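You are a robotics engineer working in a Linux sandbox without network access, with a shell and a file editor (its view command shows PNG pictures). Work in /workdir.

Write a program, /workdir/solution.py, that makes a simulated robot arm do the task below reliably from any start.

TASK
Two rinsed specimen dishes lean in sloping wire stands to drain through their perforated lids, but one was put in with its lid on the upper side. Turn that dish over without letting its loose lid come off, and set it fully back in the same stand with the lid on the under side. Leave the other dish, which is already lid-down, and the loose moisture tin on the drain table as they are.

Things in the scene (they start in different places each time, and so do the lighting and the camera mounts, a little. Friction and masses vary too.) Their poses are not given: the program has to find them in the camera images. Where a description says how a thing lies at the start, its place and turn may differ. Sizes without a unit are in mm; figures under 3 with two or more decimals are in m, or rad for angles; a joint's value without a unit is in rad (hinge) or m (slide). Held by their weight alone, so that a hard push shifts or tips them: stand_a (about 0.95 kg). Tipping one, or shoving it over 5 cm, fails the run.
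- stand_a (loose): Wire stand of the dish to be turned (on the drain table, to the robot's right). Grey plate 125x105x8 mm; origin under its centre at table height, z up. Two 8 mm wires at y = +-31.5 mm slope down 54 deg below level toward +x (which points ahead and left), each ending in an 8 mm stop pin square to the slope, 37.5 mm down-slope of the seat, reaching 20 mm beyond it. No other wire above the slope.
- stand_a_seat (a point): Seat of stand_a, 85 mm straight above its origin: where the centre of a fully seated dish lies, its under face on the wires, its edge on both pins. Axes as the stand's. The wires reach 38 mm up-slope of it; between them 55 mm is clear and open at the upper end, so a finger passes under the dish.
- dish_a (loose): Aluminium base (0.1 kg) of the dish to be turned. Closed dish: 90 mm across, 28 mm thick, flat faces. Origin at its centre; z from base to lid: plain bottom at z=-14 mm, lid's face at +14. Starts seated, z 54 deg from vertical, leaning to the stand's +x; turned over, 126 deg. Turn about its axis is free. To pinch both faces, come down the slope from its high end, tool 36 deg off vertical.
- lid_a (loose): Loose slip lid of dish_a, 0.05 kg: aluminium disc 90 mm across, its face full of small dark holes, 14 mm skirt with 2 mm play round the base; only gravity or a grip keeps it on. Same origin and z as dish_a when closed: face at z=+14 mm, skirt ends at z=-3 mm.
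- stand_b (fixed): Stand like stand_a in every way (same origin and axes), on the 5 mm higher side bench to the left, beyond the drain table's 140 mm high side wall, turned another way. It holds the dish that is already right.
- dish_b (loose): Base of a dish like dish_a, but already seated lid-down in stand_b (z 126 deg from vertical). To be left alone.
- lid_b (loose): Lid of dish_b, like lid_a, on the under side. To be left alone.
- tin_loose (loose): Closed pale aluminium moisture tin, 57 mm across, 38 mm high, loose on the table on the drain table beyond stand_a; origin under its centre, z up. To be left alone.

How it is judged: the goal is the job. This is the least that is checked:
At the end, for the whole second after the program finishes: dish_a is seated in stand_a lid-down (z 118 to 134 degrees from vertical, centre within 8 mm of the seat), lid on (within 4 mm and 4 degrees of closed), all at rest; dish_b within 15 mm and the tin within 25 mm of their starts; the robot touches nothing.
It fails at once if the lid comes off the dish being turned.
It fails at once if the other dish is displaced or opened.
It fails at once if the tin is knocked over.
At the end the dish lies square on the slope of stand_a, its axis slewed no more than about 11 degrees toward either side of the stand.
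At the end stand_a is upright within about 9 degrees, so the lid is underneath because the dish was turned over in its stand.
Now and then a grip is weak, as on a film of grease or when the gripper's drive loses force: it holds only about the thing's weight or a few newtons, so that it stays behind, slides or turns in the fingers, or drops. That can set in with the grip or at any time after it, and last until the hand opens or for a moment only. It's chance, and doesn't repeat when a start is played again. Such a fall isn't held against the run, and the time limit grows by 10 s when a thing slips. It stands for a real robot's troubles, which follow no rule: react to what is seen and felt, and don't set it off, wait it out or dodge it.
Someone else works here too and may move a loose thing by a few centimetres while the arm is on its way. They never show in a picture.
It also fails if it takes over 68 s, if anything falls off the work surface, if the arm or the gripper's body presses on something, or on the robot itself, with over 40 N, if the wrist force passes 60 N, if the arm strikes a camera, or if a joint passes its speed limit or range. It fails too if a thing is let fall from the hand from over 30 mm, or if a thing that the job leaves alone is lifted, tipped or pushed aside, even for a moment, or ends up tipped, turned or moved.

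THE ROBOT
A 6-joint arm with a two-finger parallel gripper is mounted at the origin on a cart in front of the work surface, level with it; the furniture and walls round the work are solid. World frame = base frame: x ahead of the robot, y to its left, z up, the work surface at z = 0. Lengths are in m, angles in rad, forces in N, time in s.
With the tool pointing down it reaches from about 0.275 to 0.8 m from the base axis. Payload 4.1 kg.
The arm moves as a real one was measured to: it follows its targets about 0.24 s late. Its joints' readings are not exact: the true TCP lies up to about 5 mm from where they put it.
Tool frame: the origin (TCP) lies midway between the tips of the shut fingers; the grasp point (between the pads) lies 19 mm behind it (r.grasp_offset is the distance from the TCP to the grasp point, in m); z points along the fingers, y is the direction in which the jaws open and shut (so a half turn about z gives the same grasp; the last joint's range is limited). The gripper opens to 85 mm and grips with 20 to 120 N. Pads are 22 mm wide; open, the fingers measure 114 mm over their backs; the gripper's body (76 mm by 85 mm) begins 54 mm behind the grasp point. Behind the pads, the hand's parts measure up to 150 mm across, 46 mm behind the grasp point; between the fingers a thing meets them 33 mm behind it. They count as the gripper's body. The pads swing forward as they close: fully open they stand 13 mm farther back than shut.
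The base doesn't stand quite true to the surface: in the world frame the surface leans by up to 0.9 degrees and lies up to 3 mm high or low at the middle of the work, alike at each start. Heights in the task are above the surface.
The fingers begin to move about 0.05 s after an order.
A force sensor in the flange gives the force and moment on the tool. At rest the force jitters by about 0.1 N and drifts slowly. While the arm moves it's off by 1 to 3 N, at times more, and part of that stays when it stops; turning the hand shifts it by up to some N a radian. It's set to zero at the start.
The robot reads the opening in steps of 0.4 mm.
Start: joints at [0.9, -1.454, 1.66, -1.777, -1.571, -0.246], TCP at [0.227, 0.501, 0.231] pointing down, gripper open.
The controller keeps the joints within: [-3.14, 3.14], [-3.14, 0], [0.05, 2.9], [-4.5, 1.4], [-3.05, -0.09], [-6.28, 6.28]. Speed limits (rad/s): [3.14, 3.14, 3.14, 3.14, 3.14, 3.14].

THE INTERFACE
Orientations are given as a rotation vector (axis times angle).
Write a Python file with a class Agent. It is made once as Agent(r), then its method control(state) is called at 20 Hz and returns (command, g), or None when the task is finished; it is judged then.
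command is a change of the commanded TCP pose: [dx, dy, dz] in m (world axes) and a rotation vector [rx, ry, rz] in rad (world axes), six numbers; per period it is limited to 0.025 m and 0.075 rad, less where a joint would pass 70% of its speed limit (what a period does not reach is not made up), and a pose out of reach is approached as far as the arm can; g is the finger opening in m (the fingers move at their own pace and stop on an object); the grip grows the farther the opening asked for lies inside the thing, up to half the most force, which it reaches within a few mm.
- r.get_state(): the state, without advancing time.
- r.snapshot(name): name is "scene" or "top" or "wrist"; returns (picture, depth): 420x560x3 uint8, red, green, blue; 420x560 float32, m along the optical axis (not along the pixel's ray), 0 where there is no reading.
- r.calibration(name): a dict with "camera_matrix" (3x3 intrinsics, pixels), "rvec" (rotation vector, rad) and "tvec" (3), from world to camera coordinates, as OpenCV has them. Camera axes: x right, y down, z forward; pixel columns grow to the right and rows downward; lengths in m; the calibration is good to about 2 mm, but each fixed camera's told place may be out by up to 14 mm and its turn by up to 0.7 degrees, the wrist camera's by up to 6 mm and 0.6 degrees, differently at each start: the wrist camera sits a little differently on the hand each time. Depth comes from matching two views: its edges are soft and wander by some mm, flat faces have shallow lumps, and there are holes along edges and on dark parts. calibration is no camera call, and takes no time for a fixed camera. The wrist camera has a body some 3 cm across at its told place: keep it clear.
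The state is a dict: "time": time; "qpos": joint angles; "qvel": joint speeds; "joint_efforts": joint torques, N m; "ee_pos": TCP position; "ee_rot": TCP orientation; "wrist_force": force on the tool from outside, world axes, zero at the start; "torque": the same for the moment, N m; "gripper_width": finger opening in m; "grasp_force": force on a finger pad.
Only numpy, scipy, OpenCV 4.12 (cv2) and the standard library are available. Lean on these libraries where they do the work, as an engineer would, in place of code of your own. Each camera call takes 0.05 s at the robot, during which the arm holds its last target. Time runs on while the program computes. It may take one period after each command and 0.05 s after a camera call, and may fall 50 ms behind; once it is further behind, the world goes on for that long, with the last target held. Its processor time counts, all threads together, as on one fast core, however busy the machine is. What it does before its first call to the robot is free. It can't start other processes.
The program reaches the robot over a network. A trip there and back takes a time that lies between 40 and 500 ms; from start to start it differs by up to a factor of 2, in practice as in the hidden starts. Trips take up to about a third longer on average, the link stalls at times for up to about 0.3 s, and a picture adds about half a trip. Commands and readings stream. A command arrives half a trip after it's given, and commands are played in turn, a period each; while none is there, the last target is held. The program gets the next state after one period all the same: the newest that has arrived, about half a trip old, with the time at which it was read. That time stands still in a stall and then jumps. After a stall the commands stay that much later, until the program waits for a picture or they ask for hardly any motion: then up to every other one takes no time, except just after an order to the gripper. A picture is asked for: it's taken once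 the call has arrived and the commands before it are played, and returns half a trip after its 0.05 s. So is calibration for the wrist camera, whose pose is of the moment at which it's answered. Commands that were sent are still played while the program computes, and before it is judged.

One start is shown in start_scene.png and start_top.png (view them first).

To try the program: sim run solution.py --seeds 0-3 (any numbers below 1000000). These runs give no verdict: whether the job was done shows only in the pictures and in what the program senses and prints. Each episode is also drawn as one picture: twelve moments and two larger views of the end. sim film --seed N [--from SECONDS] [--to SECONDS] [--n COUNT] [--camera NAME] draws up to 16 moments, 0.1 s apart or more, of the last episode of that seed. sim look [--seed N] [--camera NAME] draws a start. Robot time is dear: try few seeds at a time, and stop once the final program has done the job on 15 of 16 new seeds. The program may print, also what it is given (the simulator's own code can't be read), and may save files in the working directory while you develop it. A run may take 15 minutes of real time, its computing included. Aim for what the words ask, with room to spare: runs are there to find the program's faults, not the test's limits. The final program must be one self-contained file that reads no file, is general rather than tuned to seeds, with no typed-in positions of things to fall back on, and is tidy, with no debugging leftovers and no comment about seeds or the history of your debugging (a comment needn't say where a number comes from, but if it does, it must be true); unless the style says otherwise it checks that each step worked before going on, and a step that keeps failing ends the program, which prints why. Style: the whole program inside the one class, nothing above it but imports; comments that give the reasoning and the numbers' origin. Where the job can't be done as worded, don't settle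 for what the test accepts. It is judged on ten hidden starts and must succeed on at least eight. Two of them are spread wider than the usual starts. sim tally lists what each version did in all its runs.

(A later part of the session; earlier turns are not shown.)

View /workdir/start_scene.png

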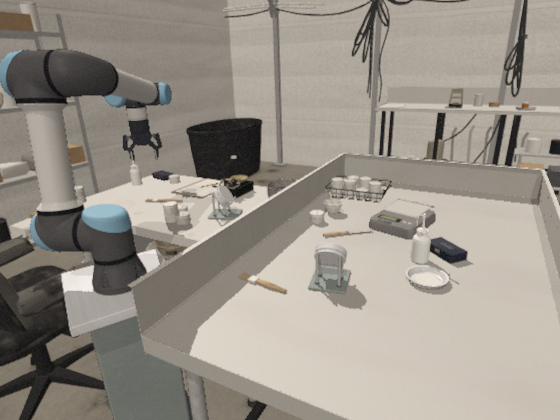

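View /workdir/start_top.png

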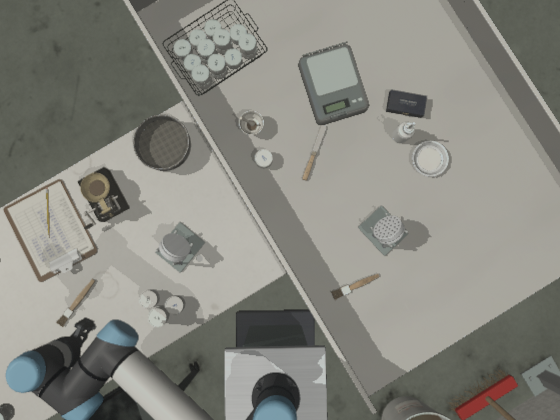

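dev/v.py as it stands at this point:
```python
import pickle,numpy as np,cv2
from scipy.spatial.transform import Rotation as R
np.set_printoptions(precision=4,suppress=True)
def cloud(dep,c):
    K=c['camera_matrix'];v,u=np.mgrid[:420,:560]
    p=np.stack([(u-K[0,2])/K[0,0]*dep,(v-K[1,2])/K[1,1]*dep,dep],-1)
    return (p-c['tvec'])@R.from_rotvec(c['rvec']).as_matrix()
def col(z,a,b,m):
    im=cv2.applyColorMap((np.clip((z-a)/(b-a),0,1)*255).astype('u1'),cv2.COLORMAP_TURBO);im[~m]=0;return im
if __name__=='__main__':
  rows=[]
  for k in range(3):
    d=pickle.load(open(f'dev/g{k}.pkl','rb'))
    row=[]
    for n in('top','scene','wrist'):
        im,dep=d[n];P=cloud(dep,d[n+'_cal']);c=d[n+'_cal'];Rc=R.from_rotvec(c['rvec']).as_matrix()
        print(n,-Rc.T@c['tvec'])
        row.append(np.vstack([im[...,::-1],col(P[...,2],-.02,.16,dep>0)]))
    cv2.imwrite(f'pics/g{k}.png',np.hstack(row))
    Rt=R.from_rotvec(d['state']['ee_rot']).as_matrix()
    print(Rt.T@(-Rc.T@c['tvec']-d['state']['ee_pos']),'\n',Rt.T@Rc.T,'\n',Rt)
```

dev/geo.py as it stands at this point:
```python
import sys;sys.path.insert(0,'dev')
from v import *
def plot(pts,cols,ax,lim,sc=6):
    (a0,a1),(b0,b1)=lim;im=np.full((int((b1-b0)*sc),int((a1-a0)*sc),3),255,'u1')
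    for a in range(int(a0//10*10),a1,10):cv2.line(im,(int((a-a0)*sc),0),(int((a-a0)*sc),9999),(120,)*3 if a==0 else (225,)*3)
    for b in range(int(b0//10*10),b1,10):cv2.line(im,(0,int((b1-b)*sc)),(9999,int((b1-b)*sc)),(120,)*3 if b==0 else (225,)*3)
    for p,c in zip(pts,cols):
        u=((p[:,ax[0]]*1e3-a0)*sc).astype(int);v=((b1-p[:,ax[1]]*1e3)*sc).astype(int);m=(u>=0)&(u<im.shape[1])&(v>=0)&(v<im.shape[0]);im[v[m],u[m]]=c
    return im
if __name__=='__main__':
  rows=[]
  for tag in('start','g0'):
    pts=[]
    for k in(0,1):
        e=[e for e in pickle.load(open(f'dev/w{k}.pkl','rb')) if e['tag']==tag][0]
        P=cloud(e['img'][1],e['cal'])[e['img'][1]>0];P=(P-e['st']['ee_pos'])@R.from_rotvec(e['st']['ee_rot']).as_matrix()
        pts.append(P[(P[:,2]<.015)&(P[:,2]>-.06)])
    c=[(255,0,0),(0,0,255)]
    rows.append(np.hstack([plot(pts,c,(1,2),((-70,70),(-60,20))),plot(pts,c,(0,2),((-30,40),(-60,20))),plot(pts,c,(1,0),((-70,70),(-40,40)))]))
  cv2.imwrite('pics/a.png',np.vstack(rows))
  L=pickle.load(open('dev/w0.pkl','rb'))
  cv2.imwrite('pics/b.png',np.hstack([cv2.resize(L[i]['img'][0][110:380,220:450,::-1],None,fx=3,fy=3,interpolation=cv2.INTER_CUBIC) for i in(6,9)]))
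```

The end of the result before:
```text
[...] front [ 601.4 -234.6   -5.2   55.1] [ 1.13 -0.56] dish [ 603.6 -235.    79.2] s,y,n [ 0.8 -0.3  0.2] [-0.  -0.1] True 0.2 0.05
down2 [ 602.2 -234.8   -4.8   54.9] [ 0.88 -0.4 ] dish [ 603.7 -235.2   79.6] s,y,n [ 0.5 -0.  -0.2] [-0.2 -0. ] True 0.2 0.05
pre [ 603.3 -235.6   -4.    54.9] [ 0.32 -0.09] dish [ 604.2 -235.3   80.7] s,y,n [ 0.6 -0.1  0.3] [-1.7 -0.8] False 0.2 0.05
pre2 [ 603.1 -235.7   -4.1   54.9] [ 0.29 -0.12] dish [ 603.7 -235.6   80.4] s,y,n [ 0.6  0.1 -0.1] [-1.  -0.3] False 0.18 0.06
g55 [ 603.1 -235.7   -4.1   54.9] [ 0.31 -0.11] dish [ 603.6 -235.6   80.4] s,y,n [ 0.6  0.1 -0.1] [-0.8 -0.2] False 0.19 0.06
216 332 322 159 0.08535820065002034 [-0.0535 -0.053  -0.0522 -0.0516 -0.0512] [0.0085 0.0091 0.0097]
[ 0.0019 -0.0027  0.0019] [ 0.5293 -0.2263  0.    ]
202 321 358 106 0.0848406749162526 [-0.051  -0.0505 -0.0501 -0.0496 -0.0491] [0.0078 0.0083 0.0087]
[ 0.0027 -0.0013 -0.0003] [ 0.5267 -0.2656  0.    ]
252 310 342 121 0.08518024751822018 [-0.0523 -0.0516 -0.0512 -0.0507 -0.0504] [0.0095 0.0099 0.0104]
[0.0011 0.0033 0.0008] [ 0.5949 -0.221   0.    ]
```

```bash
cd /workdir; cat > dev/wrap_tail.py <<'E'

import pickle, os
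Base = Agent
class Agent(Base):
    def __init__(s, r):
        s.L=[]; s.tr=[]
        class Rec:
            grasp_offset=r.grasp_offset; get_state=staticmethod(r.get_state); calibration=staticmethod(r.calibration)
            def snapshot(_,n):
                o=r.snapshot(n); s.L.append(dict(tag=n,img=o,st=r.get_state(),cam=s.camera_in_hand,K=s.intrinsics,stand=s.stand)); return o
        Base.__init__(s,Rec())
    def control(s,st):
        s.tr.append(np.r_[st['time'],st['ee_pos'],st['gripper_width'],st['grasp_force'],st['wrist_force'],st['qpos'],s.opening,st['torque']])
        o=Base.control(s,st)
        if o is None:
            f='/workdir/dev/r_%d.pkl'%(abs(s.stand[0][0]*1e6)); pickle.dump((s.L,np.array(s.tr)),open(f,'wb')); print(f)
        return o
    def T(s): return '%.1f'%s.state['time']
    def find_stand(s,P):
        st=Base.find_stand(s,P); print(s.T(),'stand',np.r_[st[0]*1e3,np.degrees(np.arctan2(st[1][1,0],st[1][0,0]))].round(1)); return st
    def find_dish(s,P):
        c,ax=Base.find_dish(s,P);o,T=s.stand;off=(c-o)@T-s.SEAT
        print('    dish s,y,n',(np.array([off@s.DOWN_SLOPE,off[1],off@s.OFF_SLOPE])*1e3).round(1),np.degrees([ax@T@s.DOWN_SLOPE,ax@T[:,1]]).round(1)); return c,ax
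    def dish_in_hand(s,P):
        o=Base.dish_in_hand(s,P); print(s.T(),'in hand',None if o is None else (o*1e3).round(1),'w %.1f F %.1f'%(s.state['gripper_width']*1e3,s.state['grasp_force'])); return o
    def move(s,*a,**k):
        ok=yield from Base.move(s,*a,**k)
        if not ok: print(s.T(),'BUMP')
        return ok
E
cat > dev/go.sh <<'E'
cd /workdir; cat solution.py dev/wrap_tail.py $2 > dev/wrapped.py; sim run dev/wrapped.py --seeds $1
E
bash dev/go.sh 0-1
```

```text
seed 0: ran (21.01 s, 0.33 s of it while the program computed)
  peaks (forces smoothed over 0.04 s; joint_speed as a share of its limit): {'wrist_N': 4.5, 'joint_speed': 0.43}
  printed:
    4.3 stand [ 523.4 -221.5   -4.    39.2]
        dish s,y,n [ 0.6 -0.  -0.1] [-0.2 -0.2]
    5.9 stand [ 524.  -222.3   -2.8   38.7]
        dish s,y,n [ 0.6  0.  -0.1] [-1.3 -0.2]
    7.9 in hand [-0.3  0.  -2. ] w 60.0 F 0.0
    9.7 in hand [-0.4  0.  -1.8] w 27.2 F 59.0
    14.2 in hand [-0.4  0.  -1.8] w 27.2 F 59.0
    14.2 stand [ 522.4 -224.8   -3.8   38.5]
    19.6 stand [ 521.  -224.3   -3.9   38.8]
        dish s,y,n [ 0.6  0.1 -0.1] [ 0.1 -0. ]
    Done at 19.6 s: the dish is seated lid-down
    /workdir/dev/r_521027.pkl
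seed 1: ran (21.85 s, 0.36 s of it while the program computed)
  peaks (forces smoothed over 0.04 s; joint_speed as a share of its limit): {'wrist_N': 3.77, 'joint_speed': 0.43}
  printed:
    4.5 stand [ 602.4 -234.9   -5.2   55. ]
        dish s,y,n [ 0.7  0.1 -0.2] [-0.2 -0.2]
    6.2 stand [ 603.  -235.6   -4.4   54.9]
        dish s,y,n [ 0.5 -0.   0.2] [-1.7 -0.7]
    8.4 in hand [-0.1  0.  -2. ] w 60.0 F 0.0
    10.3 in hand [-0.2  0.  -1.7] w 27.2 F 59.0
    14.9 in hand [-0.2  0.  -1.8] w 27.2 F 59.0
    14.9 stand [ 603.5 -237.1   -4.8   54.6]
    20.4 stand [ 602.4 -236.8   -5.1   54.9]
        dish s,y,n [0.7 0.1 0.1] [-0.1  0.3]
    Done at 20.4 s: the dish is seated lid-down
    /workdir/dev/r_602425.pkl
seed 0 drawn, picture: /workdir/pics/film_7_0.png
seed 1 drawn, picture: /workdir/pics/film_7_1.png
2 run
```

View /workdir/pics/film_7_0.png

```bash
cd /workdir; cat > dev/rs.py <<'E'
import sys;sys.path.insert(0,'dev')
from v import *
L,tr=pickle.load(open(sys.argv[1],'rb'));T=[]
for e in L[2:]:
    im,dep=e['img'];a=im[...,::-1].copy();cv2.putText(a,'%.1f'%e['st']['time'],(5,20),0,.7,(0,0,255),2);T.append(a)
while len(T)%3:T.append(T[0]*0)
cv2.imwrite('pics/a.png',np.vstack([np.hstack(T[i:i+3]) for i in range(0,len(T),3)]))
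if len(sys.argv)>2:
    np.set_printoptions(precision=3,linewidth=200)
    a,b,n=map(float,sys.argv[2:5])
    for r in tr[(tr[:,0]>a)&(tr[:,0]<b)][::int(n)]:print('%.2f'%r[0],(r[1:4]*1e3).round(1),'w %.1f F %.1f'%(r[4]*1e3,r[5]),r[6:9].round(1),'q6 %.2f g %.1f'%(r[14],r[15]*1e3),r[16:19].round(2))
E
python dev/rs.py dev/r_521027.pkl 6 19 3
```

View /workdir/pics/a.png

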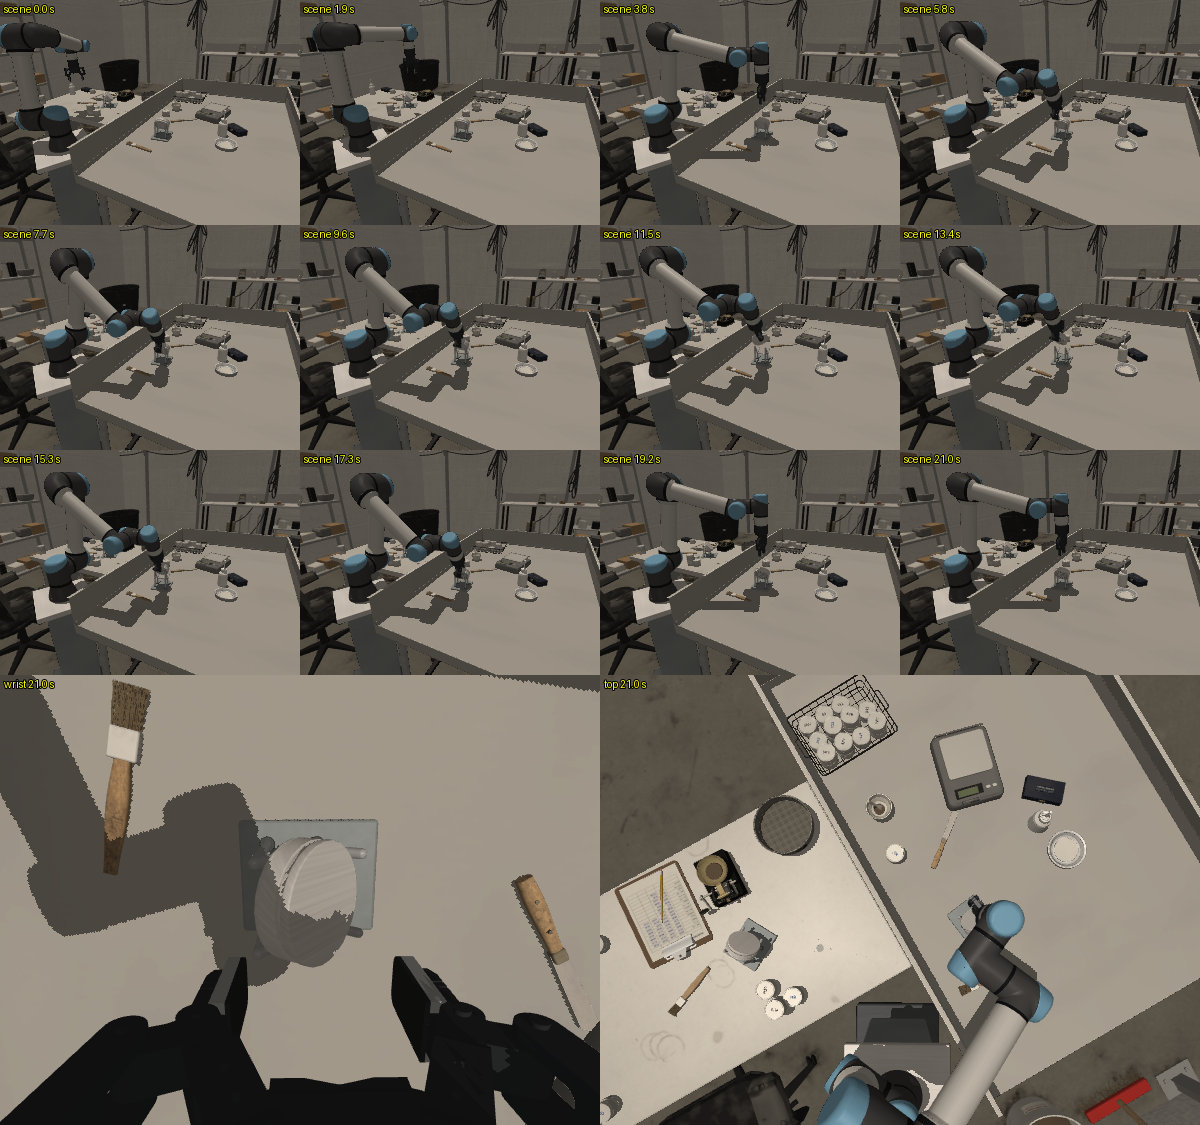

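```text
6.05 [ 484.6 -256.1  154.4] w 60.0 F 0.0 [  6.9 -17.3   1.4] q6 -0.20 g 60.0 [-1.    0.55 -0.49]
6.20 [ 484.3 -255.9  154.7] w 60.0 F 0.0 [  7.2 -17.3   1.6] q6 -0.20 g 60.0 [-0.99  0.55 -0.51]
6.35 [ 484.2 -255.3  154.8] w 60.0 F 0.0 [  6.8 -17.1   1.9] q6 -0.19 g 60.0 [-0.95  0.55 -0.47]
6.50 [ 485.9 -253.7  151.6] w 60.0 F 0.0 [  5.6 -17.7   1.9] q6 -0.18 g 60.0 [-0.97  0.57 -0.5 ]
6.65 [ 490.2 -250.3  144. ] w 60.0 F 0.0 [  7.1 -17.7   1.7] q6 -0.17 g 60.0 [-0.97  0.56 -0.5 ]
6.80 [ 496.3 -245.3  133.1] w 60.0 F 0.0 [  5.8 -17.7   1.5] q6 -0.15 g 60.0 [-0.98  0.57 -0.46]
6.95 [ 503.6 -239.5  120.2] w 60.0 F 0.0 [  5.9 -17.6   2.4] q6 -0.13 g 60.0 [-0.98  0.55 -0.49]
7.10 [ 511.1 -233.5  107. ] w 60.0 F 0.0 [  6.6 -16.7   2.5] q6 -0.10 g 60.0 [-0.95  0.57 -0.47]
7.25 [ 517.7 -228.1   95.3] w 60.0 F 0.0 [  6.5 -17.3   0.3] q6 -0.08 g 60.0 [-0.98  0.57 -0.52]
7.40 [ 522.4 -224.    86.8] w 60.0 F 0.0 [  6.7 -17.2   2.2] q6 -0.07 g 60.0 [-0.96  0.55 -0.5 ]
7.55 [ 524.7 -222.1   82.6] w 60.0 F 0.0 [  7.2 -16.8   1.6] q6 -0.06 g 60.0 [-0.95  0.54 -0.48]
7.70 [ 525.5 -221.4   81.2] w 60.0 F 0.0 [  6.9 -16.9   1.4] q6 -0.06 g 60.0 [-0.96  0.57 -0.49]
7.98 [ 525.8 -221.2   80.7] w 60.0 F 0.0 [  7.1 -17.1   1.4] q6 -0.06 g 57.0 [-0.96  0.53 -0.49]
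8.13 [ 525.8 -221.2   80.7] w 54.0 F 0.0 [  7.3 -17.    1.2] q6 -0.06 g 45.0 [-0.95  0.56 -0.48]
8.28 [ 525.8 -221.2   80.7] w 40.6 F 0.0 [  7.  -17.    1.5] q6 -0.06 g 30.4 [-0.95  0.55 -0.5 ]
8.43 [ 525.8 -221.3   80.7] w 27.5 F 51.9 [  3.4 -17.9   3.9] q6 -0.06 g 20.8 [-0.92  0.98 -0.3 ]
8.58 [ 525.8 -221.3   80.7] w 27.2 F 58.9 [  4.4 -17.7   3.7] q6 -0.06 g 20.0 [-0.96  0.86 -0.35]
8.73 [ 525.3 -221.5   81.4] w 27.2 F 59.0 [  7.6 -16.9  -0.1] q6 -0.06 g 20.0 [-1.11  0.77 -0.49]
8.88 [ 522.6 -223.6   86.8] w 27.2 F 59.0 [  6.6 -16.9  -1.1] q6 -0.07 g 20.0 [-1.15  0.78 -0.48]
9.03 [ 518.  -227.6   96.2] w 27.2 F 59.0 [  6.5 -18.4   1. ] q6 -0.08 g 20.0 [-1.14  0.8  -0.49]
9.18 [ 513.8 -231.1  104.8] w 27.2 F 59.0 [  6.6 -17.7   0.5] q6 -0.09 g 20.0 [-1.13  0.75 -0.48]
9.33 [ 511.8 -232.6  108.8] w 27.2 F 59.0 [  7.  -17.2  -0.1] q6 -0.10 g 20.0 [-1.13  0.77 -0.5 ]
9.48 [ 511.1 -233.   110. ] w 27.2 F 59.0 [  6.9 -17.4  -0.4] q6 -0.10 g 20.0 [-1.14  0.76 -0.5 ]
9.76 [ 510.8 -233.2  110.5] w 27.2 F 59.0 [  6.7 -17.8  -0.4] q6 -0.10 g 20.0 [-1.15  0.77 -0.52]
9.91 [ 510.6 -233.3  110.9] w 27.2 F 59.0 [  6.6 -17.5  -0.6] q6 -0.10 g 20.0 [-1.13  0.78 -0.47]
10.06 [ 508.8 -234.8  116.3] w 27.2 F 59.0 [  7.3 -15.8  -0.7] q6 -0.11 g 20.0 [-1.12  0.79 -0.48]
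10.21 [ 504.8 -238.5  129.1] w 27.2 F 59.0 [  5.6 -16.8  -0.9] q6 -0.12 g 20.0 [-1.15  0.79 -0.5 ]
10.36 [ 500.2 -242.7  143.6] w 27.2 F 59.0 [  6.4 -18.4   0.2] q6 -0.14 g 20.0 [-1.12  0.77 -0.49]
10.51 [ 497.4 -244.9  151.9] w 27.2 F 59.0 [  6.5 -17.4   0.3] q6 -0.15 g 20.0 [-1.12  0.76 -0.46]
10.66 [ 496.4 -245.6  154.7] w 27.2 F 59.0 [  7.6 -18.1   0.4] q6 -0.17 g 20.0 [-1.12  0.75 -0.51]
10.81 [ 496.1 -245.7  155.6] w 27.2 F 59.0 [  6.5 -17.4   0.6] q6 -0.22 g 20.0 [-1.11  0.75 -0.49]
10.96 [ 496.  -245.8  155.9] w 27.2 F 59.0 [  8.2 -16.   -0.1] q6 -0.30 g 20.0 [-1.09  0.76 -0.47]
11.11 [ 496.  -245.8  155.9] w 27.2 F 59.0 [  7.4 -16.2   0.5] q6 -0.40 g 20.0 [-1.07  0.73 -0.45]
11.26 [ 496.  -245.8  155.9] w 27.2 F 59.0 [  7.2 -14.9   2.2] q6 -0.53 g 20.0 [-1.02  0.72 -0.41]
11.41 [ 496.  -245.8  156. ] w 27.2 F 59.0 [  8.7 -13.7   1.3] q6 -0.67 g 20.0 [-0.96  0.7  -0.39]
11.56 [ 496.  -245.8  155.9] w 27.2 F 59.0 [  7.4 -11.1   3.6] q6 -0.84 g 20.0 [-0.9   0.7  -0.35]
11.71 [ 496.  -245.8  156. ] w 27.2 F 59.0 [ 7.8 -9.5  4.3] q6 -1.02 g 20.0 [-0.86  0.68 -0.31]
11.86 [ 496.  -245.8  156. ] w 27.2 F 59.0 [ 5.9 -7.9  4.8] q6 -1.21 g 20.0 [-0.81  0.7  -0.24]
12.01 [ 496.  -245.8  156. ] w 27.2 F 59.0 [ 5.5 -6.2  3.6] q6 -1.41 g 20.0 [-0.77  0.75 -0.19]
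12.16 [ 496.  -245.8  155.9] w 27.2 F 59.0 [ 4.4 -3.2  3.7] q6 -1.62 g 20.0 [-0.72  0.76 -0.11]
12.31 [ 496.  -245.8  155.9] w 27.2 F 59.0 [ 2.9 -2.   4.3] q6 -1.82 g 20.0 [-0.69  0.82 -0.08]
12.46 [ 496.  -245.8  155.9] w 27.2 F 59.0 [-0.3 -0.4  4.3] q6 -2.03 g 20.0 [-0.68  0.9  -0.  ]
12.61 [ 496.  -245.8  155.9] w 27.2 F 59.0 [-1.7  0.9  3. ] q6 -2.23 g 20.0 [-0.69  0.98  0.02]
12.76 [ 496.  -245.8  156. ] w 27.2 F 59.0 [-3.5  0.3  2.5] q6 -2.42 g 20.0 [-0.7   1.03  0.08]
12.91 [ 496.  -245.8  155.9] w 27.2 F 59.0 [-4.9 -0.4  0.5] q6 -2.60 g 20.0 [-0.72  1.09  0.1 ]
13.06 [ 496.  -245.8  156. ] w 27.2 F 59.0 [-6.  -0.1  0.5] q6 -2.77 g 20.0 [-0.74  1.13  0.12]
13.21 [ 496.  -245.8  155.9] w 27.2 F 59.0 [-7.2 -1.6 -0.9] q6 -2.91 g 20.0 [-0.82  1.17  0.12]
13.36 [ 496.  -245.8  155.9] w 27.2 F 59.0 [-8.1 -1.7 -1.8] q6 -3.04 g 20.0 [-0.81  1.22  0.1 ]
13.51 [ 496.  -245.8  155.9] w 27.2 F 59.0 [-9.5 -1.4 -2.4] q6 -3.15 g 20.0 [-0.85  1.27  0.1 ]
13.66 [ 496.  -245.8  156. ] w 27.2 F 59.0 [-9.7 -3.2 -3.2] q6 -3.22 g 20.0 [-0.88  1.28  0.09]
13.81 [ 496.  -245.8  155.9] w 27.2 F 59.0 [-10.2  -3.1  -2.9] q6 -3.27 g 20.0 [-0.88  1.3   0.1 ]
13.96 [ 496.  -245.8  155.9] w 27.2 F 59.0 [-11.2  -2.9  -2.6] q6 -3.28 g 20.0 [-0.86  1.33  0.1 ]
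14.11 [ 496.  -245.8  155.9] w 27.2 F 59.0 [-10.5  -2.6  -3. ] q6 -3.29 g 20.0 [-0.88  1.31  0.11]
14.45 [ 496.  -245.8  155.9] w 27.2 F 59.0 [-10.6  -3.   -3.2] q6 -3.29 g 20.0 [-0.88  1.33  0.1 ]
14.60 [ 495.8 -245.6  155.7] w 27.2 F 59.0 [-10.4  -2.9  -3.2] q6 -3.29 g 20.0 [-0.89  1.3   0.09]
14.75 [ 496.4 -244.8  153.4] w 27.2 F 59.0 [-10.5  -3.6  -2.9] q6 -3.28 g 20.0 [-0.86  1.29  0.09]
14.90 [ 499.3 -242.5  145.2] w 27.2 F 59.0 [-10.9  -3.9  -3.2] q6 -3.27 g 20.0 [-0.85  1.28  0.09]
15.05 [ 503.8 -239.   132.6] w 27.2 F 59.0 [-10.8  -4.2  -2. ] q6 -3.25 g 20.0 [-0.87  1.3   0.07]
15.20 [ 507.9 -235.6  120.7] w 27.2 F 59.0 [-9.8 -3.7 -3.1] q6 -3.24 g 20.0 [-0.87  1.28  0.1 ]
15.35 [ 510.3 -233.6  114. ] w 27.2 F 59.0 [-10.   -3.7  -3.8] q6 -3.23 g 20.0 [-0.88  1.32  0.07]
15.50 [ 511.8 -232.3  110. ] w 27.2 F 59.0 [-10.4  -3.8  -2.7] q6 -3.23 g 20.0 [-0.88  1.31  0.08]
15.65 [ 513.7 -230.9  105.5] w 27.2 F 59.0 [-9.1 -4.  -3.5] q6 -3.22 g 20.0 [-0.87  1.29  0.1 ]
15.80 [ 516.  -229.1  100. ] w 27.2 F 59.0 [-10.2  -2.8  -3.3] q6 -3.22 g 20.0 [-0.87  1.3   0.1 ]
15.95 [ 518.6 -227.    93.9] w 27.2 F 59.0 [-10.1  -2.6  -3.2] q6 -3.21 g 20.0 [-0.86  1.29  0.08]
16.10 [ 520.9 -225.1   88.3] w 27.2 F 59.0 [-9.7 -3.1 -3.1] q6 -3.20 g 20.0 [-0.87  1.3   0.09]
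16.25 [ 522.7 -223.7   84. ] w 27.2 F 59.0 [-10.   -3.7  -2.8] q6 -3.19 g 20.0 [-0.87  1.29  0.09]
16.40 [ 523.6 -223.    81.9] w 27.2 F 59.0 [-10.9  -3.5  -2.8] q6 -3.19 g 20.0 [-0.82  1.26  0.09]
16.55 [ 524.  -222.7   81.3] w 27.2 F 59.1 [-9.9 -2.7 -2.7] q6 -3.19 g 20.8 [-0.75  1.15  0.06]
16.70 [ 524.1 -222.7   81.1] w 27.2 F 59.1 [-9.9 -2.8 -2.7] q6 -3.19 g 30.4 [-0.73  1.14  0.06]
16.85 [ 524.1 -222.7   81.1] w 34.6 F 0.0 [-10.2  -3.   -1.5] q6 -3.19 g 45.0 [-0.7   1.07  0.08]
17.00 [ 524.1 -222.7   81.1] w 49.1 F 0.0 [-10.1  -3.3  -1.5] q6 -3.19 g 57.0 [-0.71  1.09  0.08]
17.15 [ 524.1 -222.7   81.1] w 59.0 F 0.0 [-10.4  -3.4  -1.7] q6 -3.19 g 60.0 [-0.69  1.06  0.09]
17.30 [ 524.1 -222.7   81.1] w 60.0 F 0.0 [-10.3  -3.3  -1.7] q6 -3.19 g 60.0 [-0.71  1.07  0.08]
17.45 [ 523.  -223.5   83. ] w 60.0 F 0.0 [-10.5  -3.8  -2.4] q6 -3.19 g 60.0 [-0.74  1.09  0.09]
17.60 [ 519.1 -226.7   90.2] w 60.0 F 0.0 [-10.2  -2.5  -3.5] q6 -3.21 g 60.0 [-0.69  1.09  0.1 ]
17.75 [ 512.2 -232.4  102.8] w 60.0 F 0.0 [-10.4  -2.9  -2. ] q6 -3.23 g 60.0 [-0.68  1.08  0.07]
17.90 [ 503.7 -239.4  118.6] w 60.0 F 0.0 [-9.7 -2.1 -2.3] q6 -3.26 g 60.0 [-0.7   1.07  0.08]
18.05 [ 495.1 -246.3  134.2] w 60.0 F 0.0 [-10.5  -3.1  -1.1] q6 -3.28 g 60.0 [-0.68  1.06  0.08]
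18.20 [ 488.4 -251.5  146.4] w 60.0 F 0.0 [-11.1  -4.6  -2.3] q6 -3.30 g 60.0 [-0.71  1.08  0.09]
18.35 [ 485.5 -253.5  152.9] w 60.0 F 0.0 [-10.5  -4.1  -1.6] q6 -3.31 g 60.0 [-0.76  1.15  0.08]
18.50 [ 488.  -251.1  157.8] w 60.0 F 0.0 [-11.8  -4.4  -2. ] q6 -3.26 g 60.0 [-0.74  1.11  0.08]
18.65 [ 495.4 -244.7  164.2] w 60.0 F 0.0 [-11.7  -3.2  -2.3] q6 -3.17 g 60.0 [-0.59  0.94  0.06]
18.80 [ 505.3 -236.7  172.5] w 60.0 F 0.0 [-11.1  -2.3   0.2] q6 -3.06 g 60.0 [-0.42  0.7   0.03]
18.95 [ 514.9 -229.4  181.2] w 60.0 F 0.0 [-10.2  -2.8  -1. ] q6 -2.96 g 60.0 [-0.26  0.46  0.02]
```

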